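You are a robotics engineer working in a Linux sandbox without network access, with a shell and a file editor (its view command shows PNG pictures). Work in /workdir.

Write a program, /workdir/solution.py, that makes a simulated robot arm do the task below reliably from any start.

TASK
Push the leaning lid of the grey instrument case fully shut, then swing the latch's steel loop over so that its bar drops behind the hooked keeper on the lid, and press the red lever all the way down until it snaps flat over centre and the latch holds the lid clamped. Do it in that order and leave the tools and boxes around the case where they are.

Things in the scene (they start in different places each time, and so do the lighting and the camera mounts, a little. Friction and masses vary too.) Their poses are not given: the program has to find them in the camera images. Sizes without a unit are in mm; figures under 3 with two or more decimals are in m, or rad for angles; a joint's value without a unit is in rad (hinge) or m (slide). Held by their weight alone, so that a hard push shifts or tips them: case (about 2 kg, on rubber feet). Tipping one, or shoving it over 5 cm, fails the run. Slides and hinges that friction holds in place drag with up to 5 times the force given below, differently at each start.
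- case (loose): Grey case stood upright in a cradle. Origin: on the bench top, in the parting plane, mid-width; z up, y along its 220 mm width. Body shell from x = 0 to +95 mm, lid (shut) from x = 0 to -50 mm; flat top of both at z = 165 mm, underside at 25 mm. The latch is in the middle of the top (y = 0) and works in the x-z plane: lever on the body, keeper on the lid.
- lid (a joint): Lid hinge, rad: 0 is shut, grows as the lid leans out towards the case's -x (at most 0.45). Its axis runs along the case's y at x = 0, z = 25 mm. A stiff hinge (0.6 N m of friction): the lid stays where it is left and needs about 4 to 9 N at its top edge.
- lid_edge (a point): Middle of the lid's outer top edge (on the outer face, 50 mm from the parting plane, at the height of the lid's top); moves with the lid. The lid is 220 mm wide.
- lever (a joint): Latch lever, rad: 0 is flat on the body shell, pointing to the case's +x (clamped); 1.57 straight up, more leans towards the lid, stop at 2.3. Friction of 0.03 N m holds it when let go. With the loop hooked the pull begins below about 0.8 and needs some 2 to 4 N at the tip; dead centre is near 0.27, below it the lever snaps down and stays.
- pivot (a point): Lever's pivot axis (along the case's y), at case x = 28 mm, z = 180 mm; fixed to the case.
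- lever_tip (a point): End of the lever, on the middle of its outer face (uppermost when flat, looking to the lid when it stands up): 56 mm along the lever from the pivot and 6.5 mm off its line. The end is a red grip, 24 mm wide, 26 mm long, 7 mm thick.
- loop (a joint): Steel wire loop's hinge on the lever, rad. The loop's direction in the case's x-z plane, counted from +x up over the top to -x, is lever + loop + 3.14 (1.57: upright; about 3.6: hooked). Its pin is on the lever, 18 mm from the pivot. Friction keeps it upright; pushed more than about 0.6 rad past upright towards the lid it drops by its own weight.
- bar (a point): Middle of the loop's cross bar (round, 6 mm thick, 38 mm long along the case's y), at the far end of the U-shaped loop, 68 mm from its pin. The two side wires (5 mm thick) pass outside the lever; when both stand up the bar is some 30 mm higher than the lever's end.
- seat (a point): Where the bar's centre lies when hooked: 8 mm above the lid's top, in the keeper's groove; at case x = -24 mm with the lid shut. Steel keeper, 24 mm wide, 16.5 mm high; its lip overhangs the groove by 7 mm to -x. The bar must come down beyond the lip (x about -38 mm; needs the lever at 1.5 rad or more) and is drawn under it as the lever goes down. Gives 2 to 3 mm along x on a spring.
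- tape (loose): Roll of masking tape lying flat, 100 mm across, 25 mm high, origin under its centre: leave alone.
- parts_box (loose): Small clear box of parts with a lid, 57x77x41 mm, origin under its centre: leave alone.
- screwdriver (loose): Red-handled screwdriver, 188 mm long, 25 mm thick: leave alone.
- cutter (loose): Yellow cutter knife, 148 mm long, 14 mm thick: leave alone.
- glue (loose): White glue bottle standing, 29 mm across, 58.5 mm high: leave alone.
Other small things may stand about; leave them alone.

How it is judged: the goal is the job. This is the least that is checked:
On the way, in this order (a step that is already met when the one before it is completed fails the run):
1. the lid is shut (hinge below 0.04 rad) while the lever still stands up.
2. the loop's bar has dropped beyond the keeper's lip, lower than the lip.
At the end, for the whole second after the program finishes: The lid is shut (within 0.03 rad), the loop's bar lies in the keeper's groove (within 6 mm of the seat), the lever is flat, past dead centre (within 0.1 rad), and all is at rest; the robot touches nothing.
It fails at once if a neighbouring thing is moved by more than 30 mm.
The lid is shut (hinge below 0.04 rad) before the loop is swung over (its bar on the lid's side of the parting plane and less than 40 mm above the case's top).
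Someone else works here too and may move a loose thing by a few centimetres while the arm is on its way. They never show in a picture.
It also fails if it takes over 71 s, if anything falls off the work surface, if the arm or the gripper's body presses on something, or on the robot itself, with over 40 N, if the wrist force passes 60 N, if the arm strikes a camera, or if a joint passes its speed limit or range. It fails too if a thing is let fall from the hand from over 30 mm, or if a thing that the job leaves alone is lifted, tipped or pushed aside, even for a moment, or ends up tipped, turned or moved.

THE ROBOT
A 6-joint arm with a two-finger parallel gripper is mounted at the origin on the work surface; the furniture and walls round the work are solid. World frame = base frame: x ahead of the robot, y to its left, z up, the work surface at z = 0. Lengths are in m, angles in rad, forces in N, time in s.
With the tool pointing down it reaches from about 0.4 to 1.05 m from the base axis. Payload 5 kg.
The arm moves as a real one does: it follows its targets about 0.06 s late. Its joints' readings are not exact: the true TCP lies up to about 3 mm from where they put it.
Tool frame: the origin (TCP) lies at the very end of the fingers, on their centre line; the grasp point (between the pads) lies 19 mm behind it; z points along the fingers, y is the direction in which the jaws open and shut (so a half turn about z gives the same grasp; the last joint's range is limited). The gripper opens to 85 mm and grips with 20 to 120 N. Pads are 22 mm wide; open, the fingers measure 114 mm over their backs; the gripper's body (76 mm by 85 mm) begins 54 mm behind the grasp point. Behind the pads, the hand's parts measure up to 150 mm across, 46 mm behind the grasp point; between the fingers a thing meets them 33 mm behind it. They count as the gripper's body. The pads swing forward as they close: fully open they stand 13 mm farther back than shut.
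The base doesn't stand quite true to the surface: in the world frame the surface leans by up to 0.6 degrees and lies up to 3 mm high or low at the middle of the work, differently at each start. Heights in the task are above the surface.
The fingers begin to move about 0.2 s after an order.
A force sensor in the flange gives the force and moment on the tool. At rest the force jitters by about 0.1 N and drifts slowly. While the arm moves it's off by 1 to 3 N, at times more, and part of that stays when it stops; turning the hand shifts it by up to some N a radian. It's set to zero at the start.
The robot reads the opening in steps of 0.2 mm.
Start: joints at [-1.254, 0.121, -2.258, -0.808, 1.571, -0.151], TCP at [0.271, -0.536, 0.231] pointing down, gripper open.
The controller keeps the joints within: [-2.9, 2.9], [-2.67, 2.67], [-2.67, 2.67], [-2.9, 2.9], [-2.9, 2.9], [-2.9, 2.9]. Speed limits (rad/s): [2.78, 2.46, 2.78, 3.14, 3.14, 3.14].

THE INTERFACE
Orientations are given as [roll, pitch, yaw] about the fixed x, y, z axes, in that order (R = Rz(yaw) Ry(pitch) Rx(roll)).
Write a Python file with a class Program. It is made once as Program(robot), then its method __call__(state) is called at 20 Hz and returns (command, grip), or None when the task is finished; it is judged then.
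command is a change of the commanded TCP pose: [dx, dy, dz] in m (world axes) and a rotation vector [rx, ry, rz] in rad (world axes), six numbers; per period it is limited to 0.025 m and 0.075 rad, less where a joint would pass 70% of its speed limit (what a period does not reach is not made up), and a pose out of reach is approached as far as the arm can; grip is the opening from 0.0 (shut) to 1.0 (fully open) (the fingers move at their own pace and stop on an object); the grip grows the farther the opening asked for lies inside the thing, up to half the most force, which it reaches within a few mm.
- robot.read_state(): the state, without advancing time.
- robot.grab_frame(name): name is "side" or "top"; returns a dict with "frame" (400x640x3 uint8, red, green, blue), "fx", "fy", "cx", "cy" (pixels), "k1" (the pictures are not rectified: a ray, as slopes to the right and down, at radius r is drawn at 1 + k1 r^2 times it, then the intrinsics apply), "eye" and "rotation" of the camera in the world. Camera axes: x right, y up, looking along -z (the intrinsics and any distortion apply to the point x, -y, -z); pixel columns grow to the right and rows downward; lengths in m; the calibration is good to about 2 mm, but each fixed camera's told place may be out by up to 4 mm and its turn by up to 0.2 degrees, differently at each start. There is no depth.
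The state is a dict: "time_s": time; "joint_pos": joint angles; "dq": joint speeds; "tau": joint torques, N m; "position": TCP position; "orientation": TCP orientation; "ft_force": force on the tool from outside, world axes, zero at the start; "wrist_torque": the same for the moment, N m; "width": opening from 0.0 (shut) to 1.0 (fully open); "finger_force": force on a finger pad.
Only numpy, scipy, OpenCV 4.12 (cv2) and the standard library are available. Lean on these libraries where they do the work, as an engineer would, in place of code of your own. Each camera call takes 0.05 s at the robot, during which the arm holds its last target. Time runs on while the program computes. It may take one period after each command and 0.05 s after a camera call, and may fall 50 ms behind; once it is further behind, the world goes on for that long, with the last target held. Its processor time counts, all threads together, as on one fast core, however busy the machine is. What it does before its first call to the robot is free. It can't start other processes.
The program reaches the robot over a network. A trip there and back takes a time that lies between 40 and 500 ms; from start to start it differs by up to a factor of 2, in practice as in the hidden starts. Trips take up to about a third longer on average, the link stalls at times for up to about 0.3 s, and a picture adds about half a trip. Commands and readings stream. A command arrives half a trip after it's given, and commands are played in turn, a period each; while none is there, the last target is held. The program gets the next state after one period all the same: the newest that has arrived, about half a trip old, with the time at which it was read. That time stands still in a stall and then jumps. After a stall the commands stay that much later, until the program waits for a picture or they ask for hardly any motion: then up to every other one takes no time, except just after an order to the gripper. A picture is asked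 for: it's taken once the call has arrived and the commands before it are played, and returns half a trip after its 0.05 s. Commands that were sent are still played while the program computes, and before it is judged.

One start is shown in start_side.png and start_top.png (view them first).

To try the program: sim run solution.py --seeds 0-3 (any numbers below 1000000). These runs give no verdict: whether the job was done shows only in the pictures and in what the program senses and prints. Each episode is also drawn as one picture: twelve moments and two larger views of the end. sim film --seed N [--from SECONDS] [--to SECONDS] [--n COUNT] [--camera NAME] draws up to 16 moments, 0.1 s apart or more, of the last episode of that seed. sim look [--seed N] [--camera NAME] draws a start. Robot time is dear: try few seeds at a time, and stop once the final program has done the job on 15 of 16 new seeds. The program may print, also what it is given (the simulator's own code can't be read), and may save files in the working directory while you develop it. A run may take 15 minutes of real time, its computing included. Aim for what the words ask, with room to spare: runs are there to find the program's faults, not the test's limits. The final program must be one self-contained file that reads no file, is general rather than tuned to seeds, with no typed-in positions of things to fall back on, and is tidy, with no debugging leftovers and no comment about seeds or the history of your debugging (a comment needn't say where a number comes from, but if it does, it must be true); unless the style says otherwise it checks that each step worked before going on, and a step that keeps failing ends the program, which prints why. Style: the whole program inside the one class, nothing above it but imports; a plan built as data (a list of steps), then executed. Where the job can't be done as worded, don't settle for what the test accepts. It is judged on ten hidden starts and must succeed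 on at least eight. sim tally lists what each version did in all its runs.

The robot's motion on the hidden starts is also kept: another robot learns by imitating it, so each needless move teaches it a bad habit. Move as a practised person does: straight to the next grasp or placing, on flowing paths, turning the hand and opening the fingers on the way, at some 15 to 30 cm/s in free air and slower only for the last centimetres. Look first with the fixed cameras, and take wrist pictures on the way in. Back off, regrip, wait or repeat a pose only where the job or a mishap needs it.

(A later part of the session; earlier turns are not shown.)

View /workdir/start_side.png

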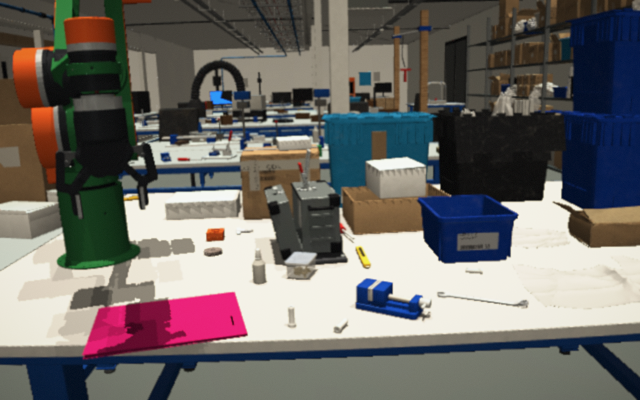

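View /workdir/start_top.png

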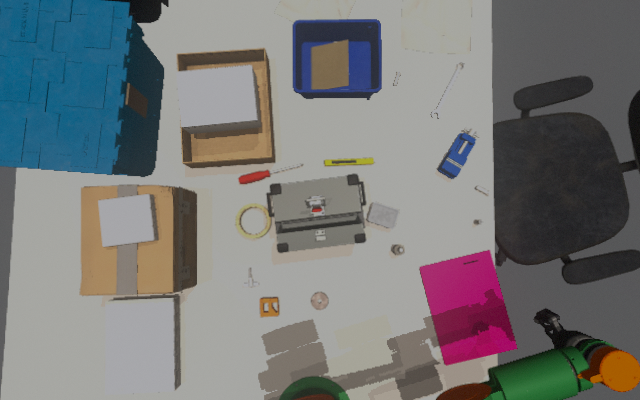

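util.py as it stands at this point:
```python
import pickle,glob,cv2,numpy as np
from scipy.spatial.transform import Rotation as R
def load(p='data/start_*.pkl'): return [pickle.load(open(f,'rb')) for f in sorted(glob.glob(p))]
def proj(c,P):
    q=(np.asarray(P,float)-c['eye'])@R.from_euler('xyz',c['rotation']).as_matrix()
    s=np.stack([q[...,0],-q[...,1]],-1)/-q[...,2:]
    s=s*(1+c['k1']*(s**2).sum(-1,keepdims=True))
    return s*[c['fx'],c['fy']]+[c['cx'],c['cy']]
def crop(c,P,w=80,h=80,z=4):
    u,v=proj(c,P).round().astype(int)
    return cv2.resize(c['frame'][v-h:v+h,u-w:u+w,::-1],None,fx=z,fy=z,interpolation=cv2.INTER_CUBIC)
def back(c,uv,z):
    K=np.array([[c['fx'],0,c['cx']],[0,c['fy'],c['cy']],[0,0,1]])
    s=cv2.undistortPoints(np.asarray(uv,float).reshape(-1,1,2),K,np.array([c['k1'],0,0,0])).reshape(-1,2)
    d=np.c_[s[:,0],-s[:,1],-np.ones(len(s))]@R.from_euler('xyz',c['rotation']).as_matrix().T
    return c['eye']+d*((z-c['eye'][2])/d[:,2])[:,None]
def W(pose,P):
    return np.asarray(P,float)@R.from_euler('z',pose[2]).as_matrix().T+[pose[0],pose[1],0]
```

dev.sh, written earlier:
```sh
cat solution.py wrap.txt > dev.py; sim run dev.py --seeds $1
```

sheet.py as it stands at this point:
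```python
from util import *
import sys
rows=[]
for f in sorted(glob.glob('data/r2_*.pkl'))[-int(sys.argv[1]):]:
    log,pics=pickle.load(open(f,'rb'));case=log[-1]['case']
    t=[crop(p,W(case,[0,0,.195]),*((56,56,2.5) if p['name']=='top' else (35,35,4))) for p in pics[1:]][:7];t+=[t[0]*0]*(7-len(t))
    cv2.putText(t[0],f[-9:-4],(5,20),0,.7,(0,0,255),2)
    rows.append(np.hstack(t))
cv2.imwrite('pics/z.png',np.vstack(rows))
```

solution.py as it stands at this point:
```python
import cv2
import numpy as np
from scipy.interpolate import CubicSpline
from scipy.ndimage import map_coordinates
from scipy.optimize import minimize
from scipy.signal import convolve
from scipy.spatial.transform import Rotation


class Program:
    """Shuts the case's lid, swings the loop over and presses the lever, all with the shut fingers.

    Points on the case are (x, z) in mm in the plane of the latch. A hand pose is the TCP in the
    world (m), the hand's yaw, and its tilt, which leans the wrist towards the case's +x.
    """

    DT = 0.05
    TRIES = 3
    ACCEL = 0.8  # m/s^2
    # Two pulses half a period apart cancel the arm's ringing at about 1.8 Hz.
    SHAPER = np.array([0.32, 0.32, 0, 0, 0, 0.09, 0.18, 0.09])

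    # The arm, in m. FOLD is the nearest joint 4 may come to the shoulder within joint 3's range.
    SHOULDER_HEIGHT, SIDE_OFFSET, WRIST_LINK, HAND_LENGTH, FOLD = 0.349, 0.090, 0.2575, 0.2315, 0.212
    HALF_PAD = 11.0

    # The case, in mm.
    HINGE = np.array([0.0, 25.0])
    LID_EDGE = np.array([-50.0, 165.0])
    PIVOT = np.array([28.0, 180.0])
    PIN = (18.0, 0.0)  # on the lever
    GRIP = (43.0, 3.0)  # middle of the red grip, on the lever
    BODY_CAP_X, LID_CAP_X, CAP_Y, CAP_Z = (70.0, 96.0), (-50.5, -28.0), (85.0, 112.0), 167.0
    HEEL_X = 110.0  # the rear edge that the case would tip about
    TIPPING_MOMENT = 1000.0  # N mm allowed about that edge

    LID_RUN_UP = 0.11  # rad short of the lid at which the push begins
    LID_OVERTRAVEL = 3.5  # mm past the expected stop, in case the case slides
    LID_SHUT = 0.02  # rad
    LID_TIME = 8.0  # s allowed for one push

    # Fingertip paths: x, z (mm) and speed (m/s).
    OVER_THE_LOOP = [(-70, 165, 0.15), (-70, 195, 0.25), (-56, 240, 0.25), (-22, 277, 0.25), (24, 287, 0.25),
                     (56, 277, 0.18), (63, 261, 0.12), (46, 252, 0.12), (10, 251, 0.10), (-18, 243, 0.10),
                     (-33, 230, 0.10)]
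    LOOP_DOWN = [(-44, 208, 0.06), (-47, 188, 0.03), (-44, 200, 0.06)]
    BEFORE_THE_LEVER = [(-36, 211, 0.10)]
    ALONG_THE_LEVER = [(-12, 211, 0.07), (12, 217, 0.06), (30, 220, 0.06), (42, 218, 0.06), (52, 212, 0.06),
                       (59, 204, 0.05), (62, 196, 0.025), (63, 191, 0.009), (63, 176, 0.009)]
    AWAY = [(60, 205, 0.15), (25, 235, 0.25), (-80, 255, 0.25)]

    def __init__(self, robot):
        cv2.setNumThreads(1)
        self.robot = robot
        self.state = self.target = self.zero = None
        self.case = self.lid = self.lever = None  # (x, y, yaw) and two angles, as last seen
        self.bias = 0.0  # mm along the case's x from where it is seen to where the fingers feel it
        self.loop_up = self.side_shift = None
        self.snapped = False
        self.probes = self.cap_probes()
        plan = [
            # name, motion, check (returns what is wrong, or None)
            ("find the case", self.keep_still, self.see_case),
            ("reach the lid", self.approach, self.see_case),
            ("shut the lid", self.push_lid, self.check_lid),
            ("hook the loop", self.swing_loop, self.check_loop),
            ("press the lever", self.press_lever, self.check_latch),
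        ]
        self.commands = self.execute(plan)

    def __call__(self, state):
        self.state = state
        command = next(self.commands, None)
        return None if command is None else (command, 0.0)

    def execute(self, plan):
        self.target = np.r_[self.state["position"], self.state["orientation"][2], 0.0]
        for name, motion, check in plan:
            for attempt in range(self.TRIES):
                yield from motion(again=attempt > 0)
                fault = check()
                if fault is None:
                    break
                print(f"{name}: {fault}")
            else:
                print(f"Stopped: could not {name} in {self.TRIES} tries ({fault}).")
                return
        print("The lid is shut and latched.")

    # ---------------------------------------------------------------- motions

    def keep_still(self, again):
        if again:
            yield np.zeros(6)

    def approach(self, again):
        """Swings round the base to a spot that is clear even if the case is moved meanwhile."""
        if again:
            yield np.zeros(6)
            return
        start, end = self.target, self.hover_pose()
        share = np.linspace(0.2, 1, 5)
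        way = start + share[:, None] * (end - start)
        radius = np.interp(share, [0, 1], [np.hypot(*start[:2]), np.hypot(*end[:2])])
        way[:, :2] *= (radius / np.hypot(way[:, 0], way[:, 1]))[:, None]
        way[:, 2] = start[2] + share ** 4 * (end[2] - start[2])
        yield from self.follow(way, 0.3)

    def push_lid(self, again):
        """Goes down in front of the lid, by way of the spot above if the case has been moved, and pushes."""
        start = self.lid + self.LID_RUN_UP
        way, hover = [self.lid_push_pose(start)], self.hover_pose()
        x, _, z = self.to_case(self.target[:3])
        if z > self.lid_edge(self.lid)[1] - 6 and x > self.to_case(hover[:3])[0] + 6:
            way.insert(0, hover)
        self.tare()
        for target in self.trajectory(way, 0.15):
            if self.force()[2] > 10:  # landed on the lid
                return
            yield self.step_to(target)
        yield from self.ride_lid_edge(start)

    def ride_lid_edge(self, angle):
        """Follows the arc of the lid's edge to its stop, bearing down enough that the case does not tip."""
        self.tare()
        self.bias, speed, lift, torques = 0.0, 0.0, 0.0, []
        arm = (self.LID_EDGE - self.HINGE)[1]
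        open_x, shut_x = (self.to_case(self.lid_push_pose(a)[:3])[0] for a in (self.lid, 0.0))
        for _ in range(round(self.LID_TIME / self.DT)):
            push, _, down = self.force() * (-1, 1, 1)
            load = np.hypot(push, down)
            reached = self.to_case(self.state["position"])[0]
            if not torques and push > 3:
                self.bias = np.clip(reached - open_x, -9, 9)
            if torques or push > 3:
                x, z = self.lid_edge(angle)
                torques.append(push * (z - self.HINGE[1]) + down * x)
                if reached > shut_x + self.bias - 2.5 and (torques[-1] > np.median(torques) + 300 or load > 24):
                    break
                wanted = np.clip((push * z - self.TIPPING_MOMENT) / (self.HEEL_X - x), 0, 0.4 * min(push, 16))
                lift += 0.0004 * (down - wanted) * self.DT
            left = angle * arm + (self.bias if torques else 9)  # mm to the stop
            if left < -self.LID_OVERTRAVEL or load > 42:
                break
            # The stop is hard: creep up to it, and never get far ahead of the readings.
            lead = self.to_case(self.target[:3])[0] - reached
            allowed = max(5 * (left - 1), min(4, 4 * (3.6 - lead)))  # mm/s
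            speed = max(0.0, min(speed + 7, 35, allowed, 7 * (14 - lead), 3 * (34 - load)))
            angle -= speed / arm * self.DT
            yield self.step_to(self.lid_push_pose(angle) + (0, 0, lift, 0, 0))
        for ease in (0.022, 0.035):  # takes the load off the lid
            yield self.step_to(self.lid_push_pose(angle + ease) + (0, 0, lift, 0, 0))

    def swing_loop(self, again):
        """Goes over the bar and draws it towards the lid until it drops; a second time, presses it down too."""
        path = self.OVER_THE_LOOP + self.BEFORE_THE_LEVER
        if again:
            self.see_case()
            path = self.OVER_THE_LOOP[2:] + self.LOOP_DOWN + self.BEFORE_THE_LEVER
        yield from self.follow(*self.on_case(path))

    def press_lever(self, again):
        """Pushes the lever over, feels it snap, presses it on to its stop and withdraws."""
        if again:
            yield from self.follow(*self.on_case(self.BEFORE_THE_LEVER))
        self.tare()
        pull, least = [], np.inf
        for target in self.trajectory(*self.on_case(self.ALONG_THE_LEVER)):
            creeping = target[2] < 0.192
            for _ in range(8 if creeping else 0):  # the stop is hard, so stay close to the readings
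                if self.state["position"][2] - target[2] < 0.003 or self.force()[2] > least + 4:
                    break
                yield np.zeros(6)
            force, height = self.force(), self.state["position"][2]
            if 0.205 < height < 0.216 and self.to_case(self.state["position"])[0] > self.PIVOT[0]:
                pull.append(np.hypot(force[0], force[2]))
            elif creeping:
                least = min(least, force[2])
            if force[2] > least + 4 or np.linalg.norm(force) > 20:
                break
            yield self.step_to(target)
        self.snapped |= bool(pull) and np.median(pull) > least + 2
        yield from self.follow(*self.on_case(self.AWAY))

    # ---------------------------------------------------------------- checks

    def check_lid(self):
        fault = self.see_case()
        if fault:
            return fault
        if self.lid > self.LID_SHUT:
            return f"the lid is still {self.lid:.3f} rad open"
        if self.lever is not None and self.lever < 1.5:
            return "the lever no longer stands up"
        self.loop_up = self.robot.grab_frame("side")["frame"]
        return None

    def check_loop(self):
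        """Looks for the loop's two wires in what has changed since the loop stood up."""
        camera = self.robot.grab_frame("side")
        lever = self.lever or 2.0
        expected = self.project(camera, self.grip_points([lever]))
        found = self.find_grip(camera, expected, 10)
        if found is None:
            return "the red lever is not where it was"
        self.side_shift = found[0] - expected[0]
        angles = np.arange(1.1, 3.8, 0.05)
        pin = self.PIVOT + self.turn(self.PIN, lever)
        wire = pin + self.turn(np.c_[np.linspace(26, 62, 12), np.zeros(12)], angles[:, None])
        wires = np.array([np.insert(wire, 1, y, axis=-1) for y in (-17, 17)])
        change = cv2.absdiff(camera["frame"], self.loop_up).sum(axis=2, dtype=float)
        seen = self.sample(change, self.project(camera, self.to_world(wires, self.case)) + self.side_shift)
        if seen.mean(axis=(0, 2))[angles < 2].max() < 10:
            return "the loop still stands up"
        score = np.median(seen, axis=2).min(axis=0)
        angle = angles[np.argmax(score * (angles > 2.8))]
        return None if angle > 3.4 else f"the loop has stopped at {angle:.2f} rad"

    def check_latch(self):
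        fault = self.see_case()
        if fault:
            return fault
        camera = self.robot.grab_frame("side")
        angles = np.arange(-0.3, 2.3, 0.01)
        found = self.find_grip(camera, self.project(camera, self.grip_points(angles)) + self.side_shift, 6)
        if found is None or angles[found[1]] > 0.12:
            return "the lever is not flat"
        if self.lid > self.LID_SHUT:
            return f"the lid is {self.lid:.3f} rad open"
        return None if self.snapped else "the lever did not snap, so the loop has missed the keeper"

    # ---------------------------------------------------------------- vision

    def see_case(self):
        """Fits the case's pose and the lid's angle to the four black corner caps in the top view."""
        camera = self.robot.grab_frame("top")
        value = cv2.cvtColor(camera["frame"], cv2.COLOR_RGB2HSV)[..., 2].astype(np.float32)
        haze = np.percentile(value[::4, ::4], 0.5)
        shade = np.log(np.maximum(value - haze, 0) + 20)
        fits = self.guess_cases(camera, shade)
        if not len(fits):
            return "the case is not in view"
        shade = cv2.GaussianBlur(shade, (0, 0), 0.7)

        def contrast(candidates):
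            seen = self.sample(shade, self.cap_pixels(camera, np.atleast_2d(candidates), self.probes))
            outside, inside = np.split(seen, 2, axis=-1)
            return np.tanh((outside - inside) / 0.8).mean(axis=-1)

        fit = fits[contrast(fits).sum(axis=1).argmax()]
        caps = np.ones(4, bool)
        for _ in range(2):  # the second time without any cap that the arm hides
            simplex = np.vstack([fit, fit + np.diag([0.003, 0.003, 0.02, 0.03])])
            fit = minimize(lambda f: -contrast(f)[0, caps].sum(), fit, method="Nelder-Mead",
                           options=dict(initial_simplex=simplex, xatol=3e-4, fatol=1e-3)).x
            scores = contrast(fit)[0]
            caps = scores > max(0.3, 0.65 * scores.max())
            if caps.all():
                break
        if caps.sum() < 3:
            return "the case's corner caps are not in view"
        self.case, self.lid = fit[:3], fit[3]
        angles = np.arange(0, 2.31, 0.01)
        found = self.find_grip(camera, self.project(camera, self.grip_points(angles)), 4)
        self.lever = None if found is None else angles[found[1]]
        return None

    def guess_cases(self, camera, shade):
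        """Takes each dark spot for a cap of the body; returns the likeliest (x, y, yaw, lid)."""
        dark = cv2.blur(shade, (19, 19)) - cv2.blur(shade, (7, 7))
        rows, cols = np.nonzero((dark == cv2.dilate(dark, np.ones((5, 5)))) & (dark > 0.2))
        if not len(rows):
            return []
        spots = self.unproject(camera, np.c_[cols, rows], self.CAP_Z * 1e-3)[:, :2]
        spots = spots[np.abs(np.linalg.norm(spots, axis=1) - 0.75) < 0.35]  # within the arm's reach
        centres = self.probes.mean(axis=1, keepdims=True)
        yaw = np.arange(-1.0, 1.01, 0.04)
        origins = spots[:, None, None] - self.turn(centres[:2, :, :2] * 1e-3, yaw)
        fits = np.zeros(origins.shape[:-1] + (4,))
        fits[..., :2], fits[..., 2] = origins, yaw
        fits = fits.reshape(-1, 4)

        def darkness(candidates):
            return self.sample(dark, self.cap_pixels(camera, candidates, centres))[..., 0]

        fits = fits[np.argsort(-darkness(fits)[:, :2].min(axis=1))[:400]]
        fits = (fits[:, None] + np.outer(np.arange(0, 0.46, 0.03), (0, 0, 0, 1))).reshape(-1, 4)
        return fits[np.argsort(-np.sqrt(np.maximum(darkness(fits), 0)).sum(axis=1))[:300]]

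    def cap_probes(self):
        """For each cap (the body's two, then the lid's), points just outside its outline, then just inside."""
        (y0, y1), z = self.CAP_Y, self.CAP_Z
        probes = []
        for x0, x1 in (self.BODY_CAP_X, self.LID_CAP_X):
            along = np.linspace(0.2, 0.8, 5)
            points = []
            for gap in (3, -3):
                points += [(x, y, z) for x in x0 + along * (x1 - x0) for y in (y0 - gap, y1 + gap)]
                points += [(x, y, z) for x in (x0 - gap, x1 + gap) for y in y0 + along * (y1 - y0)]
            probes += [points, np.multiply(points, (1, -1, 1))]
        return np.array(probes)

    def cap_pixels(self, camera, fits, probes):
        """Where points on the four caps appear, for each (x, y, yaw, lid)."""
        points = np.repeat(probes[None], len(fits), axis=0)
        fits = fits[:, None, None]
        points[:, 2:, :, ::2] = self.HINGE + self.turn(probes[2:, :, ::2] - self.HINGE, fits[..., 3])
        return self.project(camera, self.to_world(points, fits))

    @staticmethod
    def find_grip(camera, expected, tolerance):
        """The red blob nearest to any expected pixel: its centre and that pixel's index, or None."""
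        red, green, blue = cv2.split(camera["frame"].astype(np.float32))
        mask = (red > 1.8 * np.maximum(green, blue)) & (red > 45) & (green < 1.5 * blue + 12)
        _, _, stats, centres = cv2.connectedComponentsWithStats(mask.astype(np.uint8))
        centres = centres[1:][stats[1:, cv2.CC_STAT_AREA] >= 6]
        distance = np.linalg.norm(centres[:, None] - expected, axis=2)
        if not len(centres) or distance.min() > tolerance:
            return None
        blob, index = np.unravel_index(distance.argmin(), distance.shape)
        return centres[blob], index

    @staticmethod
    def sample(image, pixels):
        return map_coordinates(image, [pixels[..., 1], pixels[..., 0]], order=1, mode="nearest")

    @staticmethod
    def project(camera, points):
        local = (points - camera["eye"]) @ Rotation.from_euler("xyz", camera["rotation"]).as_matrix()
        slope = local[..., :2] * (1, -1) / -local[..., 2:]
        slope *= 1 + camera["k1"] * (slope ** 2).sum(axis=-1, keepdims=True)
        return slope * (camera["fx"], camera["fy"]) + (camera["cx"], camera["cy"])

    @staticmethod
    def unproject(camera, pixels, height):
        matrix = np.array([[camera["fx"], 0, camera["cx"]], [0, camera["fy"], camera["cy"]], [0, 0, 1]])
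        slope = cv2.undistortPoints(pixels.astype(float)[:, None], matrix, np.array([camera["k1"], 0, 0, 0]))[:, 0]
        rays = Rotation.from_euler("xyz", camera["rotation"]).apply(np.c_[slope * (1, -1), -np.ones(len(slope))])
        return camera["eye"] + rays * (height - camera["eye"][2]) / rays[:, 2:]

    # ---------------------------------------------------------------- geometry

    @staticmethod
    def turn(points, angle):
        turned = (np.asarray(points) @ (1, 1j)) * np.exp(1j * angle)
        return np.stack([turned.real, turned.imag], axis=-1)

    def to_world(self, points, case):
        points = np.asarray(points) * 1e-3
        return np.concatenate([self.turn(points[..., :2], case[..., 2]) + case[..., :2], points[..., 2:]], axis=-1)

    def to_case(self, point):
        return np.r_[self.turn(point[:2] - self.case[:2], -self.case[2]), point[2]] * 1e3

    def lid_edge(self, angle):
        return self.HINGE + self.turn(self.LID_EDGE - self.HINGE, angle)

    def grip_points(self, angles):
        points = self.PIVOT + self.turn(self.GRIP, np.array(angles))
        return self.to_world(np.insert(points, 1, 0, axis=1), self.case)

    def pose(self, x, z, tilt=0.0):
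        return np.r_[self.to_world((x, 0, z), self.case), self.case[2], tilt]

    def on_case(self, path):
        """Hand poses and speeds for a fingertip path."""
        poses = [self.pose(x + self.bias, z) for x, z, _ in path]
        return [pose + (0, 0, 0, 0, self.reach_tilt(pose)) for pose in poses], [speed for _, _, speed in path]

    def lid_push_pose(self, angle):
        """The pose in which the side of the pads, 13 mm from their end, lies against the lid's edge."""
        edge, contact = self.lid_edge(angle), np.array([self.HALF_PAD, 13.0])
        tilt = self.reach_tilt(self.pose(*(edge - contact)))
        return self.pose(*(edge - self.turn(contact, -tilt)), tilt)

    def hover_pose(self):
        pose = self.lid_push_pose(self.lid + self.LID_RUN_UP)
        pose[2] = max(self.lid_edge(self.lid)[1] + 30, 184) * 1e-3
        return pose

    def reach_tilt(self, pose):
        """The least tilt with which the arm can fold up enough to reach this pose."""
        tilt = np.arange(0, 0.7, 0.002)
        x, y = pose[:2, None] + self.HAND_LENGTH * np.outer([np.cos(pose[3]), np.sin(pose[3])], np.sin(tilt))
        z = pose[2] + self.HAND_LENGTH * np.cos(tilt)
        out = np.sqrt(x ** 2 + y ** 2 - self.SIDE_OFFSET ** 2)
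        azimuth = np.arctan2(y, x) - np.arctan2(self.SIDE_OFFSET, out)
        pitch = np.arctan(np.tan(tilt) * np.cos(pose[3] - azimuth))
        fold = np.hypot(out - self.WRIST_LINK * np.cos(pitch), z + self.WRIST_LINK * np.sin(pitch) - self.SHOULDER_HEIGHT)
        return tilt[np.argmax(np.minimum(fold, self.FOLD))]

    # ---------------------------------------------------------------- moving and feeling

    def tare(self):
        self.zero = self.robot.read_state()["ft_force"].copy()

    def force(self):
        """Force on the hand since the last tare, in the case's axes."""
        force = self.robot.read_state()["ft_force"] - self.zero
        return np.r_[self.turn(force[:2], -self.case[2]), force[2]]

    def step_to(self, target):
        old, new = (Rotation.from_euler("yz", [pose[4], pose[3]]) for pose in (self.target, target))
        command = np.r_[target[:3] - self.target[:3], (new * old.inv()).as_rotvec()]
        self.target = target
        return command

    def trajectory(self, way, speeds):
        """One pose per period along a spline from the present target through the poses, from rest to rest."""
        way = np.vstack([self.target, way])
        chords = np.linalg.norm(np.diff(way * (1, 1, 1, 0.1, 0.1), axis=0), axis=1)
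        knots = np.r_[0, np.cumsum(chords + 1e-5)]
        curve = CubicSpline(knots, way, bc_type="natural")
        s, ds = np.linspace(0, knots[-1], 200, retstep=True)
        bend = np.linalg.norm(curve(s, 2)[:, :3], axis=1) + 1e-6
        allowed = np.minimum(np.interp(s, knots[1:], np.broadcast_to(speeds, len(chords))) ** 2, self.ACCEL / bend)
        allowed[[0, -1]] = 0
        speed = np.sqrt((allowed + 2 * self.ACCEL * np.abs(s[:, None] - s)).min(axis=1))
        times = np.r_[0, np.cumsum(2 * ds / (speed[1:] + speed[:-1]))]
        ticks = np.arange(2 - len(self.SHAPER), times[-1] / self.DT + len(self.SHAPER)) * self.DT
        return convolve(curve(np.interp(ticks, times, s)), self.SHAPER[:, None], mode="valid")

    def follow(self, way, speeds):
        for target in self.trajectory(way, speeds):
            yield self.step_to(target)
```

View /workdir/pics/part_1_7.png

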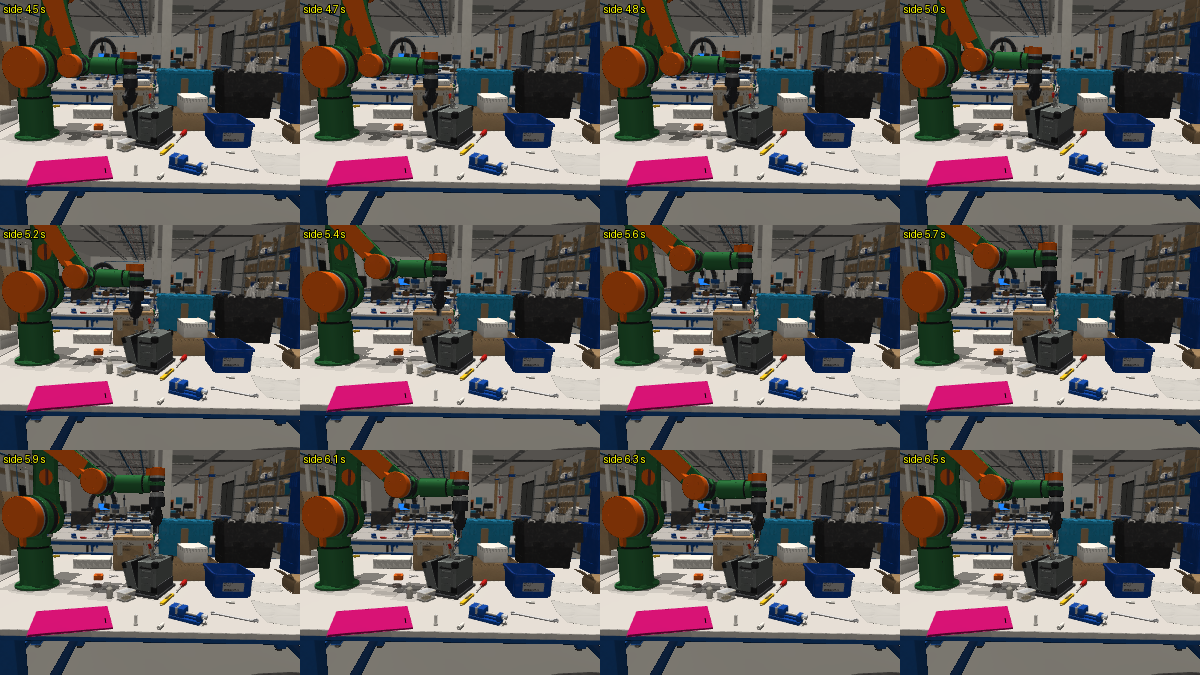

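```bash
cd /workdir; python3 - <<'E'
s=open('solution.py').read()
s=s.replace("self.bias, speed, lift, torques = 0.0, 0.0, 0.0, []","speed, lift, torques = 0.0, 0.0, []")
s=s.replace('''            if not torques and push > 3:
                self.bias = np.clip(reached - open_x, -9, 9)
''','''            if not torques and reached > open_x + 14:  # the lid is not where it was seen
                break
            if not torques and push > 3:
                self.bias = reached - open_x
''')
s=s.replace("(self.bias if torques else 9)","self.bias")
open('solution.py','w').write(s)
E
mk(){ cat solution.py wrap.txt > $1; echo "B2=Program" >> $1; cat >> $1; }
# A: case moved 4 cm towards the robot on the way; first push stops short; first swing passes too high
mk fa.py <<'E'
class Program(B2):
    n=0;LID_OVERTRAVEL=-5
    def see_case(s):
        r=super().see_case(); s.n+=1
        if s.n==1: s.case=s.case+(0.04,0.015,0.08)
        if s.n==3: s.LID_OVERTRAVEL=B2.LID_OVERTRAVEL
        return r
    def on_case(s,path):
        w,v=super().on_case(path)
        if len(path)==12 and not hasattr(s,'m'):
            s.m=1; w=[p+(0,0,.03*(3<i<10),0,0) for i,p in enumerate(w)]
        return w,v
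E
mk fc.py <<'E'
class Program(B2):
    LID_OVERTRAVEL=-24; LID_SHUT=1; TRIES=1
    OVER_THE_LOOP=[(-96,165,.15),(-90,195,.25)]+B2.OVER_THE_LOOP[2:]
    def check_loop(s):
        print('loop check:',super().check_loop())
E
sim run fa.py --seeds 6 | grep -v drawn; sim run fc.py --seeds 115| grep -v drawn; python3 - <<'E'
from util import *
import solution
class Rb:
    def grab_frame(s,n):return s.d[n]
r=Rb();T=[]
for d in load():
    r.d=d;p=solution.Program(r);p.see_case();c=d['side']
    e=p.project(c,p.grip_points([p.lever]));sh=p.find_grip(c,e,10)[0]-e[0]
    ctr=W(p.case,[.02,0,.23]);im=crop(c,ctr,24,24,5);o=proj(c,ctr).round()-24
    for x in (10,45):
        for y in (-19,19):
            q=(proj(c,W(p.case,np.array([x,y,268])/1e3))+sh-o+.5)*5;cv2.circle(im,tuple(q.astype(int).tolist()),2,(0,255,0) if x==45 else (255,0,255),-1)
    T.append(im)
cv2.imwrite('pics/z2.png',np.vstack([np.hstack(T[i:i+8]) for i in range(0,32,8)]))
E
```

View /workdir/pics/z2.png

```text
seed 6: ran (22.81 s, 0.1 s of it while the program computed)
  peaks (forces smoothed over 0.04 s; joint_speed as a share of its limit): {'wrist_N': 29.89, 'joint_speed': 0.3}
  printed:
      see [0.5507 0.0577 0.3365] lid 0.217 lever 1.79
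      approach t=3.1 Fmax=0 q3=-2.551 bias=0.0
      see [0.5507 0.0576 0.3362] lid 0.218 lever 1.79
      push_lid t=6.0 Fmax=22 q3=-2.627 bias=-1.0
      see [0.5517 0.0578 0.3366] lid 0.043 lever 1.78
    shut the lid: the lid is still 0.043 rad open
      push_lid t=8.2 Fmax=25 q3=-2.624 bias=-1.3
      see [0.5508 0.0574 0.3356] lid 0.006 lever 1.79
      swing_loop t=11.9 Fmax=30 q3=-2.592 bias=-1.3
    hook the loop: the loop still stands up
      see [0.5508 0.0575 0.3352] lid 0.007 lever 1.77
      swing_loop t=16.1 Fmax=4 q3=-2.523 bias=-1.3
      press_lever t=21.0 Fmax=31 q3=-2.523 bias=-1.3
      see [0.5507 0.0575 0.3352] lid 0.006 lever 0.06
    The lid is shut and latched.
    data/r2_1799214715217456281.pkl
1 run
seed 115: ran (16.07 s)
  peaks (forces smoothed over 0.04 s; joint_speed as a share of its limit): {'wrist_N': 35.25, 'joint_speed': 0.28}
  printed:
      see [ 0.5839 -0.065  -0.2183] lid 0.332 lever 2.23
      approach t=2.8 Fmax=0 q3=-2.590 bias=0.0
      see [ 0.5838 -0.065  -0.2186] lid 0.332 lever 2.22
      push_lid t=5.4 Fmax=13 q3=-2.624 bias=1.1
      see [ 0.5848 -0.0651 -0.2178] lid 0.160 lever 2.22
      swing_loop t=8.9 Fmax=10 q3=-2.569 bias=1.1
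    loop check: None
      press_lever t=14.3 Fmax=37 q3=-2.445 bias=1.1
      see [ 0.5835 -0.0647 -0.219 ] lid 0.156 lever 0.06
    press the lever: the lever did not snap, so the loop has missed the keeper
    Stopped: could not press the lever in 1 tries (the lever did not snap, so the loop has missed the keeper).
    data/r2_1799214732206421302.pkl
1 run
```

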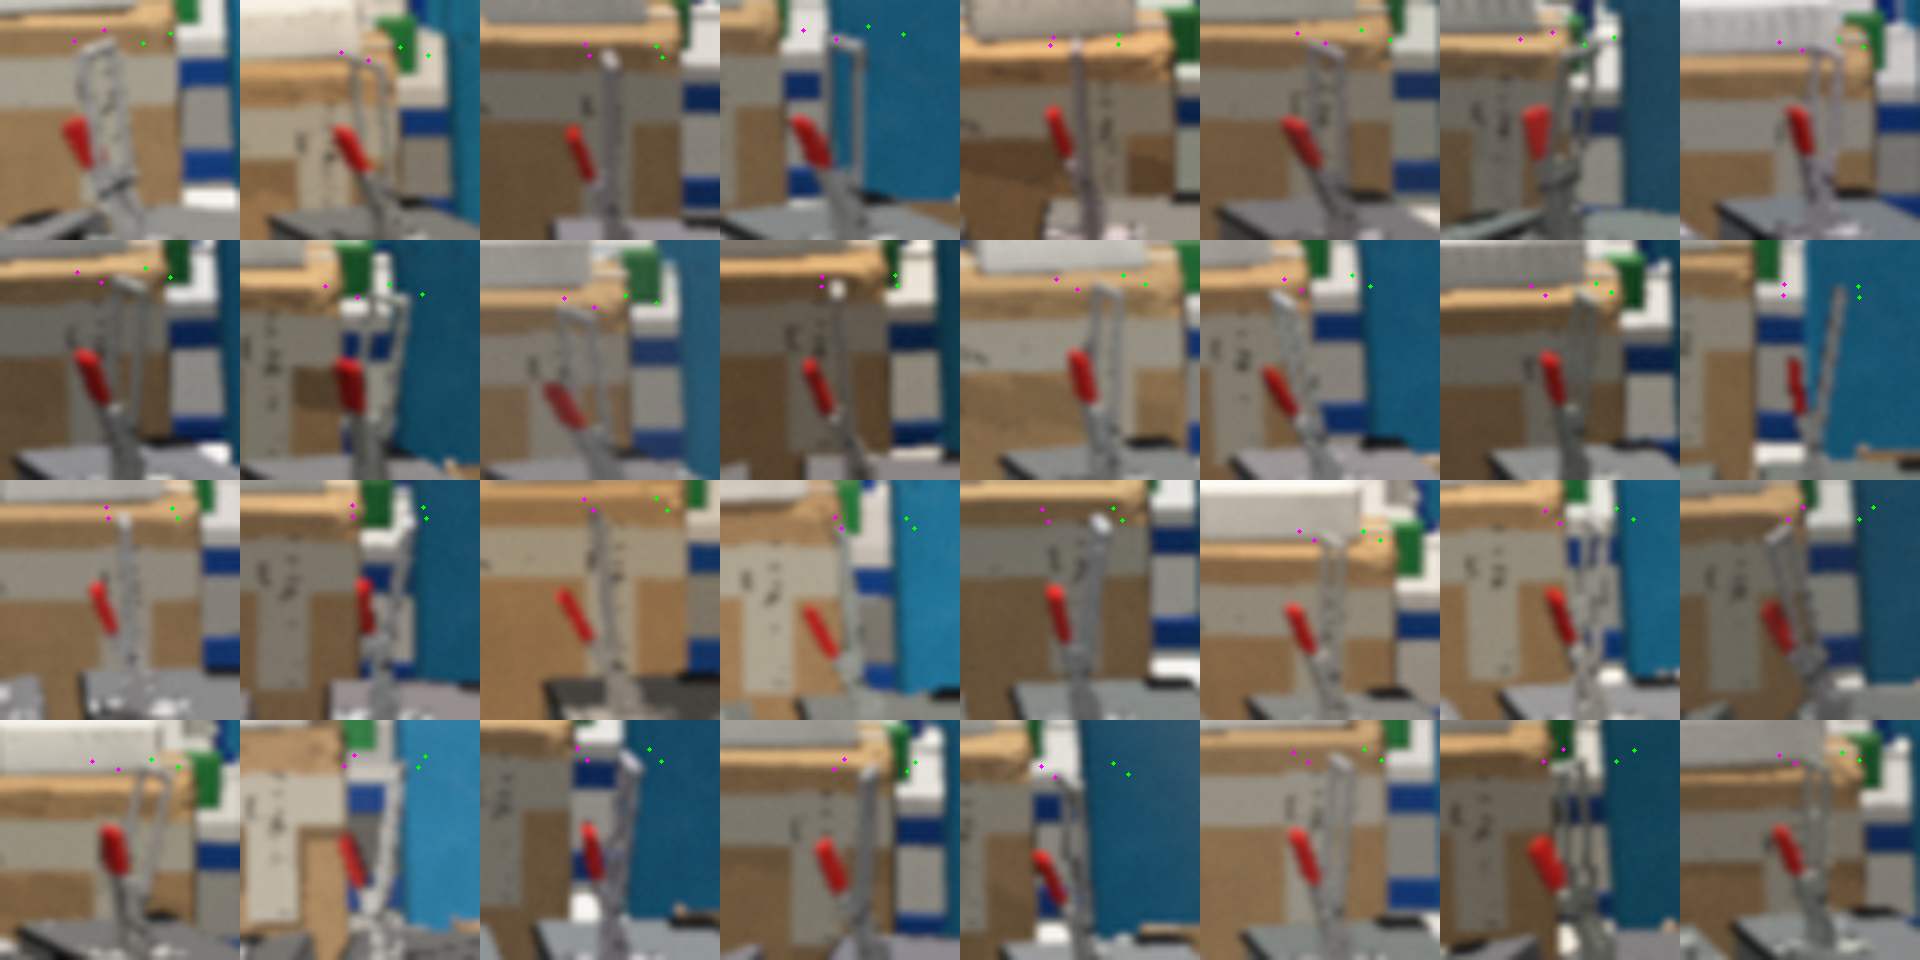

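```bash
cd /workdir; python3 - <<'E'
s=open('solution.py').read()
s=s.replace("(-22, 277, 0.25), (24, 287, 0.25),","(-20, 279, 0.25), (28, 291, 0.25),").replace("(56, 277, 0.18), (63, 261, 0.12), (46, 252, 0.12), (10, 251, 0.10), (-18, 243, 0.10),\n                     (-33, 230, 0.10)]","(63, 281, 0.20), (71, 262, 0.15), (52, 252, 0.15), (10, 251, 0.12), (-18, 243, 0.12),\n                     (-33, 230, 0.12)]")
a=s.index("            # name, motion");b=s.index("        self.commands =")
s=s[:a]+'''            # name, motion, check (returns what is wrong, or None), tries
            ("find the case", None, self.see_case, 3),
            ("reach the lid", self.approach, self.see_case, 3),
            ("shut the lid", self.push_lid, self.check_lid, 4),
            ("hook the loop", self.swing_loop, self.check_loop, 3),
            ("press the lever", self.press_lever, self.check_lever, 3),
            ("clamp the lid", None, self.check_clamped, 1),
        ]
'''+s[b:]
s=s.replace('''        for name, motion, check in plan:
            for attempt in range(self.TRIES):
                yield from motion(again=attempt > 0)
''','''        for name, motion, check, tries in plan:
            for attempt in range(tries):
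                if motion:
                    yield from motion(again=attempt > 0)
''').replace('could not {name} in {self.TRIES} tries ({fault})','could not {name} ({fault})').replace("    TRIES = 3\n","")
s=s.replace('''    def keep_still(self, again):
        if again:
            yield np.zeros(6)

''','').replace('''        if again:
            yield np.zeros(6)
            return
''','''        if again:  # already there: only the look is repeated
            return
''')
s=s.replace("def check_latch","def check_lever").replace('''        if found is None or angles[found[1]] > 0.12:
            return "the lever is not flat"
''','''        return "the lever is not flat" if found is None or angles[found[1]] > 0.1 else None

    def check_clamped(self):
''')
open('solution.py','w').write(s)
E
cat > a5.py <<'E'
from util import *
import sys
src=open('solution.py').read()
src=src.replace("        return None if angle > 3.4","        self.dbg=(seen.mean(axis=(0, 2))[angles < 2].max(),angle,score[angles>3.42].max(),score[(angles>2.8)&(angles<3.42)].max())\n        return None if angle > 3.4")
src=src.replace('        return "the lever is not flat" if','        self.dbg=angles[found[1]]\n        return "the lever is not flat" if')
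ns={};exec(src,ns)
class Rb:
    def grab_frame(s,n):return s.d[n]
r=Rb()
for f in sorted(glob.glob('data/r2_*.pkl'))[8:]:
    log,pics=pickle.load(open(f,'rb'));p=ns['Program'](r)
    sd=[i for i,x in enumerate(pics) if x['name']=='side']
    r.d={'top':pics[sd[0]-1],'side':pics[sd[0]]};p.see_case();p.loop_up=r.d['side']['frame'];r.d['side']=pics[sd[-2]];e=p.check_loop();a=np.round(p.dbg,2);case=p.case.copy()
    r.d={'top':pics[-2],'side':pics[-1]};e2=p.check_lever();p.case=case
    S=[l for l in log if l['tag']=='press_lever'];k=np.argmin([l['cmd'][2] for l in S]);S=S[:k+1]
    F=lambda l:(l['ft_force']-l['zero'])@R.from_euler('z',case[2]).as_matrix()
    pull=np.median([np.hypot(*F(l)[::2]) for l in S if .205<l['position'][2]<.216 and p.to_case(l['position'])[0]>28]);least=min(F(l)[2] for l in S if l['cmd'][2]<.192)
    Q=np.array([p.to_case(l['position'])[::2]-(l['bias'],0) for l in log if l['tag']=='swing_loop']);Q=Q[:Q[:,0].argmax()+2]
    cl=np.hypot(np.maximum(np.abs(Q[:,0]-39)-11,0),np.maximum(Q[:,1]-265,0)).min()-3
    print(f[-9:-4],e,a,e2,'lever %.2f pull %.1f least %.1f stop z %.1f clear %.1f'%(p.dbg,pull,least,min(l['position'][2] for l in S)*1e3,cl))
E
bash dev.sh 107,119,122 | grep -v drawn; python3 a5.py
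```

```text
seed 107: ran (16.92 s, 0.1 s of it while the program computed)
  peaks (forces smoothed over 0.04 s; joint_speed as a share of its limit): {'wrist_N': 25.93, 'joint_speed': 0.27}
  printed:
      see [ 0.5854 -0.041   0.2114] lid 0.290 lever 2.14
      approach t=2.8 Fmax=0 q3=-2.590 bias=0.0
      see [ 0.5855 -0.0411  0.2112] lid 0.290 lever 2.14
      push_lid t=6.9 Fmax=22 q3=-2.617 bias=-1.9
      see [ 0.5856 -0.0409  0.212 ] lid 0.004 lever 2.13
      swing_loop t=10.1 Fmax=27 q3=-2.506 bias=-1.9
      press_lever t=15.2 Fmax=27 q3=-2.448 bias=-1.9
      see [ 0.5857 -0.0409  0.2117] lid 0.005 lever 0.05
    The lid is shut and latched.
    data/r2_1799214774197305607.pkl
seed 119: ran (16.27 s, 0.16 s of it while the program computed)
  peaks (forces smoothed over 0.04 s; joint_speed as a share of its limit): {'wrist_N': 28.51, 'joint_speed': 0.26}
  printed:
      see [ 0.5992 -0.1009  0.1038] lid 0.159 lever 1.78
      approach t=2.6 Fmax=0 q3=-2.504 bias=0.0
      see [ 0.5992 -0.1009  0.1038] lid 0.159 lever 1.78
      push_lid t=6.0 Fmax=20 q3=-2.527 bias=-2.5
      see [ 0.5992 -0.101   0.1064] lid 0.010 lever 1.78
      swing_loop t=9.3 Fmax=23 q3=-2.456 bias=-2.5
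      press_lever t=14.5 Fmax=30 q3=-2.402 bias=-2.5
      see [ 0.5991 -0.1009  0.1067] lid 0.009 lever 0.1
    The lid is shut and latched.
    data/r2_1799214774000139006.pkl
seed 122: ran (16.35 s, 0.05 s of it while the program computed)
  peaks (forces smoothed over 0.04 s; joint_speed as a share of its limit): {'wrist_N': 28.09, 'joint_speed': 0.27}
  printed:
      see [ 0.5929 -0.0976 -0.2619] lid 0.199 lever 2.06
      approach t=2.7 Fmax=0 q3=-2.543 bias=0.0
      see [ 0.5929 -0.0976 -0.2619] lid 0.200 lever 2.06
      push_lid t=6.4 Fmax=21 q3=-2.567 bias=1.9
      see [ 0.5933 -0.0973 -0.264 ] lid 0.003 lever 2.06
      swing_loop t=9.7 Fmax=18 q3=-2.468 bias=1.9
      press_lever t=14.6 Fmax=30 q3=-2.415 bias=1.9
      see [ 0.5933 -0.0972 -0.264 ] lid 0.002 lever 0.1
    The lid is shut and latched.
    data/r2_1799214774868696607.pkl
3 run
32895 None [33.75  3.75 40.65 16.92] None lever -0.03 pull 5.7 least -0.6 stop z 188.1 clear 1.6
15722 None [46.97  3.6  36.8  15.97] None lever -0.02 pull 4.8 least 0.1 stop z 187.9 clear 1.9
77148 None [89.02  3.75 44.49  4.58] None lever -0.03 pull 5.9 least -0.0 stop z 186.7 clear 2.9
89357 None [43.73  3.55 42.35  5.31] None lever 0.00 pull 4.7 least -0.8 stop z 185.0 clear 2.0
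02624 None [45.26  3.55 50.42  9.03] None lever -0.04 pull 5.6 least -0.6 stop z 185.3 clear 2.9
54782 None [78.05  3.7  55.63 18.22] None lever -0.07 pull 5.1 least -0.7 stop z 184.1 clear 3.3
62858 None [27.71  3.75 42.29  3.24] None lever -0.06 pull 6.7 least -0.8 stop z 187.4 clear 3.0
35753 None [44.02  3.6  44.36  6.59] None lever -0.03 pull 5.7 least -0.3 stop z 187.7 clear 2.4
18870 None [41.79  3.6  50.92  3.82] None lever -0.01 pull 4.8 least 0.2 stop z 184.7 clear 1.1
69574 None [43.38  3.6  54.01  5.69] None lever -0.02 pull 5.1 least -0.8 stop z 182.6 clear 2.6
27988 None [70.52  3.6  60.99  4.79] None lever -0.02 pull 4.6 least -0.5 stop z 184.1 clear 1.2
58304 None [43.36  3.55 62.53 11.48] None lever -0.01 pull 5.3 least -0.7 stop z 187.7 clear 2.4
46842 None [35.44  3.6  67.56  4.75] None lever -0.13 pull 6.7 least 0.1 stop z 184.2 clear 2.5
55043 None [32.19  3.65 72.95  4.29] None lever 0.01 pull 5.1 least -0.9 stop z 182.7 clear 2.3
78772 None [59.3   3.6  51.33  7.02] None lever -0.04 pull 5.4 least -0.4 stop z 184.3 clear 3.2
59957 None [43.85  3.7  49.97  2.86] None lever -0.01 pull 4.6 least -0.3 stop z 184.7 clear 1.2
56281 None [44.4   3.55 61.49 12.93] None lever -0.01 pull 5.0 least 0.1 stop z 187.4 clear 23.4
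21302 None [34.07  3.45 37.37 35.32] None lever -0.11 pull 3.5 least 1.8 stop z 183.8 clear 3.0
39006 None [86.02  3.55 40.69  3.91] None lever 0.00 pull 5.8 least -0.4 stop z 184.3 clear 9.0
05607 None [37.41  3.6  81.6   3.47] None lever -0.08 pull 4.6 least -0.2 stop z 184.5 clear 11.0
96607 None [88.53  3.6  90.34  5.45] None lever -0.03 pull 5.0 least -0.2 stop z 185.4 clear 11.0
```

```bash
cd /workdir; sed -n 1,215p solution.py; awk 'length>120' solution.py
```

```text
import cv2
import numpy as np
from scipy.interpolate import CubicSpline
from scipy.ndimage import map_coordinates
from scipy.optimize import minimize
from scipy.signal import convolve
from scipy.spatial.transform import Rotation


class Program:
    """Shuts the case's lid, swings the loop over and presses the lever, all with the shut fingers.

    Points on the case are (x, z) in mm in the plane of the latch. A hand pose is the TCP in the
    world (m), the hand's yaw, and its tilt, which leans the wrist towards the case's +x.
    """

    DT = 0.05
    ACCEL = 0.8  # m/s^2
    # Two pulses half a period apart cancel the arm's ringing at about 1.8 Hz.
    SHAPER = np.array([0.32, 0.32, 0, 0, 0, 0.09, 0.18, 0.09])

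    # The arm, in m. FOLD is the nearest joint 4 may come to the shoulder within joint 3's range.
    SHOULDER_HEIGHT, SIDE_OFFSET, WRIST_LINK, HAND_LENGTH, FOLD = 0.349, 0.090, 0.2575, 0.2315, 0.212
    HALF_PAD = 11.0

    # The case, in mm.
    HINGE = np.array([0.0, 25.0])
    LID_EDGE = np.array([-50.0, 165.0])
    PIVOT = np.array([28.0, 180.0])
    PIN = (18.0, 0.0)  # on the lever
    GRIP = (43.0, 3.0)  # middle of the red grip, on the lever
    BODY_CAP_X, LID_CAP_X, CAP_Y, CAP_Z = (70.0, 96.0), (-50.5, -28.0), (85.0, 112.0), 167.0
    HEEL_X = 110.0  # the rear edge that the case would tip about
    TIPPING_MOMENT = 1000.0  # N mm allowed about that edge

    LID_RUN_UP = 0.11  # rad short of the lid at which the push begins
    LID_OVERTRAVEL = 3.5  # mm past the expected stop, in case the case slides
    LID_SHUT = 0.02  # rad
    LID_TIME = 8.0  # s allowed for one push

    # Fingertip paths: x, z (mm) and speed (m/s).
    OVER_THE_LOOP = [(-70, 165, 0.15), (-70, 195, 0.25), (-56, 240, 0.25), (-20, 279, 0.25), (28, 291, 0.25),
                     (63, 281, 0.20), (71, 262, 0.15), (52, 252, 0.15), (10, 251, 0.12), (-18, 243, 0.12),
                     (-33, 230, 0.12)]
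    LOOP_DOWN = [(-44, 208, 0.06), (-47, 188, 0.03), (-44, 200, 0.06)]
    BEFORE_THE_LEVER = [(-36, 211, 0.10)]
    ALONG_THE_LEVER = [(-12, 211, 0.07), (12, 217, 0.06), (30, 220, 0.06), (42, 218, 0.06), (52, 212, 0.06),
                       (59, 204, 0.05), (62, 196, 0.025), (63, 191, 0.009), (63, 176, 0.009)]
    AWAY = [(60, 205, 0.15), (25, 235, 0.25), (-80, 255, 0.25)]

    def __init__(self, robot):
        cv2.setNumThreads(1)
        self.robot = robot
        self.state = self.target = self.zero = None
        self.case = self.lid = self.lever = None  # (x, y, yaw) and two angles, as last seen
        self.bias = 0.0  # mm along the case's x from where it is seen to where the fingers feel it
        self.loop_up = self.side_shift = None
        self.snapped = False
        self.probes = self.cap_probes()
        plan = [
            # name, motion, check (returns what is wrong, or None), tries
            ("find the case", None, self.see_case, 3),
            ("reach the lid", self.approach, self.see_case, 3),
            ("shut the lid", self.push_lid, self.check_lid, 4),
            ("hook the loop", self.swing_loop, self.check_loop, 3),
            ("press the lever", self.press_lever, self.check_lever, 3),
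            ("clamp the lid", None, self.check_clamped, 1),
        ]
        self.commands = self.execute(plan)

    def __call__(self, state):
        self.state = state
        command = next(self.commands, None)
        return None if command is None else (command, 0.0)

    def execute(self, plan):
        self.target = np.r_[self.state["position"], self.state["orientation"][2], 0.0]
        for name, motion, check, tries in plan:
            for attempt in range(tries):
                if motion:
                    yield from motion(again=attempt > 0)
                fault = check()
                if fault is None:
                    break
                print(f"{name}: {fault}")
            else:
                print(f"Stopped: could not {name} ({fault}).")
                return
        print("The lid is shut and latched.")

    # ---------------------------------------------------------------- motions

    def approach(self, again):
        """Swings round the base to a spot that is clear even if the case is moved meanwhile."""
        if again:  # already there: only the look is repeated
            return
        start, end = self.target, self.hover_pose()
        share = np.linspace(0.2, 1, 5)
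        way = start + share[:, None] * (end - start)
        radius = np.interp(share, [0, 1], [np.hypot(*start[:2]), np.hypot(*end[:2])])
        way[:, :2] *= (radius / np.hypot(way[:, 0], way[:, 1]))[:, None]
        way[:, 2] = start[2] + share ** 4 * (end[2] - start[2])
        yield from self.follow(way, 0.3)

    def push_lid(self, again):
        """Goes down in front of the lid, by way of the spot above if the case has been moved, and pushes."""
        start = self.lid + self.LID_RUN_UP
        way, hover = [self.lid_push_pose(start)], self.hover_pose()
        x, _, z = self.to_case(self.target[:3])
        if z > self.lid_edge(self.lid)[1] - 6 and x > self.to_case(hover[:3])[0] + 6:
            way.insert(0, hover)
        self.tare()
        for target in self.trajectory(way, 0.15):
            if self.force()[2] > 10:  # landed on the lid
                return
            yield self.step_to(target)
        yield from self.ride_lid_edge(start)

    def ride_lid_edge(self, angle):
        """Follows the arc of the lid's edge to its stop, bearing down enough that the case does not tip."""
        self.tare()
        speed, lift, torques = 0.0, 0.0, []
        arm = (self.LID_EDGE - self.HINGE)[1]
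        open_x, shut_x = (self.to_case(self.lid_push_pose(a)[:3])[0] for a in (self.lid, 0.0))
        for _ in range(round(self.LID_TIME / self.DT)):
            push, _, down = self.force() * (-1, 1, 1)
            load = np.hypot(push, down)
            reached = self.to_case(self.state["position"])[0]
            if not torques and reached > open_x + 14:  # the lid is not where it was seen
                break
            if not torques and push > 3:
                self.bias = reached - open_x
            if torques or push > 3:
                x, z = self.lid_edge(angle)
                torques.append(push * (z - self.HINGE[1]) + down * x)
                if reached > shut_x + self.bias - 2.5 and (torques[-1] > np.median(torques) + 300 or load > 24):
                    break
                wanted = np.clip((push * z - self.TIPPING_MOMENT) / (self.HEEL_X - x), 0, 0.4 * min(push, 16))
                lift += 0.0004 * (down - wanted) * self.DT
            left = angle * arm + self.bias  # mm to the stop
            if left < -self.LID_OVERTRAVEL or load > 42:
                break
            # The stop is hard: creep up to it, and never get far ahead of the readings.
            lead = self.to_case(self.target[:3])[0] - reached
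            allowed = max(5 * (left - 1), min(4, 4 * (3.6 - lead)))  # mm/s
            speed = max(0.0, min(speed + 7, 35, allowed, 7 * (14 - lead), 3 * (34 - load)))
            angle -= speed / arm * self.DT
            yield self.step_to(self.lid_push_pose(angle) + (0, 0, lift, 0, 0))
        for ease in (0.022, 0.035):  # takes the load off the lid
            yield self.step_to(self.lid_push_pose(angle + ease) + (0, 0, lift, 0, 0))

    def swing_loop(self, again):
        """Goes over the bar and draws it towards the lid until it drops; a second time, presses it down too."""
        path = self.OVER_THE_LOOP + self.BEFORE_THE_LEVER
        if again:
            self.see_case()
            path = self.OVER_THE_LOOP[2:] + self.LOOP_DOWN + self.BEFORE_THE_LEVER
        yield from self.follow(*self.on_case(path))

    def press_lever(self, again):
        """Pushes the lever over, feels it snap, presses it on to its stop and withdraws."""
        if again:
            yield from self.follow(*self.on_case(self.BEFORE_THE_LEVER))
        self.tare()
        pull, least = [], np.inf
        for target in self.trajectory(*self.on_case(self.ALONG_THE_LEVER)):
            creeping = target[2] < 0.192
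            for _ in range(8 if creeping else 0):  # the stop is hard, so stay close to the readings
                if self.state["position"][2] - target[2] < 0.003 or self.force()[2] > least + 4:
                    break
                yield np.zeros(6)
            force, height = self.force(), self.state["position"][2]
            if 0.205 < height < 0.216 and self.to_case(self.state["position"])[0] > self.PIVOT[0]:
                pull.append(np.hypot(force[0], force[2]))
            elif creeping:
                least = min(least, force[2])
            if force[2] > least + 4 or np.linalg.norm(force) > 20:
                break
            yield self.step_to(target)
        self.snapped |= bool(pull) and np.median(pull) > least + 2
        yield from self.follow(*self.on_case(self.AWAY))

    # ---------------------------------------------------------------- checks

    def check_lid(self):
        fault = self.see_case()
        if fault:
            return fault
        if self.lid > self.LID_SHUT:
            return f"the lid is still {self.lid:.3f} rad open"
        if self.lever is not None and self.lever < 1.5:
            return "the lever no longer stands up"
        self.loop_up = self.robot.grab_frame("side")["frame"]
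        return None

    def check_loop(self):
        """Looks for the loop's two wires in what has changed since the loop stood up."""
        camera = self.robot.grab_frame("side")
        lever = self.lever or 2.0
        expected = self.project(camera, self.grip_points([lever]))
        found = self.find_grip(camera, expected, 10)
        if found is None:
            return "the red lever is not where it was"
        self.side_shift = found[0] - expected[0]
        angles = np.arange(1.1, 3.8, 0.05)
        pin = self.PIVOT + self.turn(self.PIN, lever)
        wire = pin + self.turn(np.c_[np.linspace(26, 62, 12), np.zeros(12)], angles[:, None])
        wires = np.array([np.insert(wire, 1, y, axis=-1) for y in (-17, 17)])
        change = cv2.absdiff(camera["frame"], self.loop_up).sum(axis=2, dtype=float)
        seen = self.sample(change, self.project(camera, self.to_world(wires, self.case)) + self.side_shift)
        if seen.mean(axis=(0, 2))[angles < 2].max() < 10:
            return "the loop still stands up"
        score = np.median(seen, axis=2).min(axis=0)
        angle = angles[np.argmax(score * (angles > 2.8))]
        return None if angle > 3.4 else f"the loop has stopped at {angle:.2f} rad"
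        fold = np.hypot(out - self.WRIST_LINK * np.cos(pitch), z + self.WRIST_LINK * np.sin(pitch) - self.SHOULDER_HEIGHT)
```

```bash
cd /workdir; python3 - <<'E'
s=open('solution.py').read()
s=s.replace("        lever = self.lever or 2.0\n","").replace("self.grip_points([lever])","self.grip_points([self.lever])").replace("self.turn(self.PIN, lever)","self.turn(self.PIN, self.lever)")
s=s.replace('''        if self.lever is not None and self.lever < 1.5:
            return "the lever no longer stands up"''','''        if self.lever is None or self.lever < 1.5:
            return "the lever is not seen standing up"''')
s=s.replace("        self.lever = None if found is None else angles[found[1]]\n","        if found is not None:\n            self.lever = angles[found[1]]\n")
s=s.replace('''        for ease in (0.022''','''        if not torques:  # nothing was felt, so an offset from an earlier push is void
            self.bias = 0.0
        for ease in (0.022''')
s=s.replace('''        fold = np.hypot(out - self.WRIST_LINK * np.cos(pitch), z + self.WRIST_LINK * np.sin(pitch) - self.SHOULDER_HEIGHT)''','''        fold = np.hypot(out - self.WRIST_LINK * np.cos(pitch),
                        z + self.WRIST_LINK * np.sin(pitch) - self.SHOULDER_HEIGHT)''')
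s=s.replace("apart cancel the","apart damp the").replace("FOLD is the nearest joint 4 may come to the shoulder within joint 3's range.","Joint 4 is kept FOLD from the shoulder, so that joint 3 stays within its range.")
s=s.replace("HALF_PAD = 11.0","HALF_PAD = 11.0  # mm").replace("# the rear edge that the case would tip about","# roughly, the rear edge that the case would tip about")
s=s.replace("torques.append(push * (z - self.HINGE[1]) + down * x)","torques.append(push * (z - self.HINGE[1]) + down * x)  # N mm about the hinge")
open('solution.py','w').write(s)
E
sim run solution.py --seeds 2000-2007 | tee f1.txt
```

```text
seed 2000: ran (1.88 s)
  peaks (forces smoothed over 0.04 s; joint_speed as a share of its limit): {'wrist_N': 0.03, 'joint_speed': 0.0}
  printed:
    find the case: the case's corner caps are not in view
    find the case: the case's corner caps are not in view
    find the case: the case's corner caps are not in view
    Stopped: could not find the case (the case's corner caps are not in view).
seed 2001: ran (16.62 s)
  peaks (forces smoothed over 0.04 s; joint_speed as a share of its limit): {'wrist_N': 27.19, 'joint_speed': 0.26}
  printed:
    The lid is shut and latched.
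seed 2002: ran (16.43 s)
  peaks (forces smoothed over 0.04 s; joint_speed as a share of its limit): {'wrist_N': 28.88, 'joint_speed': 0.25}
  printed:
    The lid is shut and latched.
seed 2003: ran (16.19 s)
  peaks (forces smoothed over 0.04 s; joint_speed as a share of its limit): {'wrist_N': 28.46, 'joint_speed': 0.28}
  printed:
    The lid is shut and latched.
seed 2004: ran (16.42 s)
  peaks (forces smoothed over 0.04 s; joint_speed as a share of its limit): {'wrist_N': 23.91, 'joint_speed': 0.26}
  printed:
    The lid is shut and latched.
seed 2005: ran (16.62 s)
  peaks (forces smoothed over 0.04 s; joint_speed as a share of its limit): {'wrist_N': 18.64, 'joint_speed': 0.26}
  printed:
    The lid is shut and latched.
seed 2006: ran (16.61 s)
  peaks (forces smoothed over 0.04 s; joint_speed as a share of its limit): {'wrist_N': 27.32, 'joint_speed': 0.29}
  printed:
    The lid is shut and latched.
seed 2007: ran (16.57 s)
  peaks (forces smoothed over 0.04 s; joint_speed as a share of its limit): {'wrist_N': 25.2, 'joint_speed': 0.34}
  printed:
    The lid is shut and latched.
seed 2001 drawn, picture: /workdir/pics/film_74_2001.png
seed 2002 drawn, picture: /workdir/pics/film_74_2002.png
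seed 2003 drawn, picture: /workdir/pics/film_74_2003.png
seed 2004 drawn, picture: /workdir/pics/film_74_2004.png
seed 2005 drawn, picture: /workdir/pics/film_74_2005.png
seed 2006 drawn, picture: /workdir/pics/film_74_2006.png
seed 2007 drawn, picture: /workdir/pics/film_74_2007.png
8 run
```

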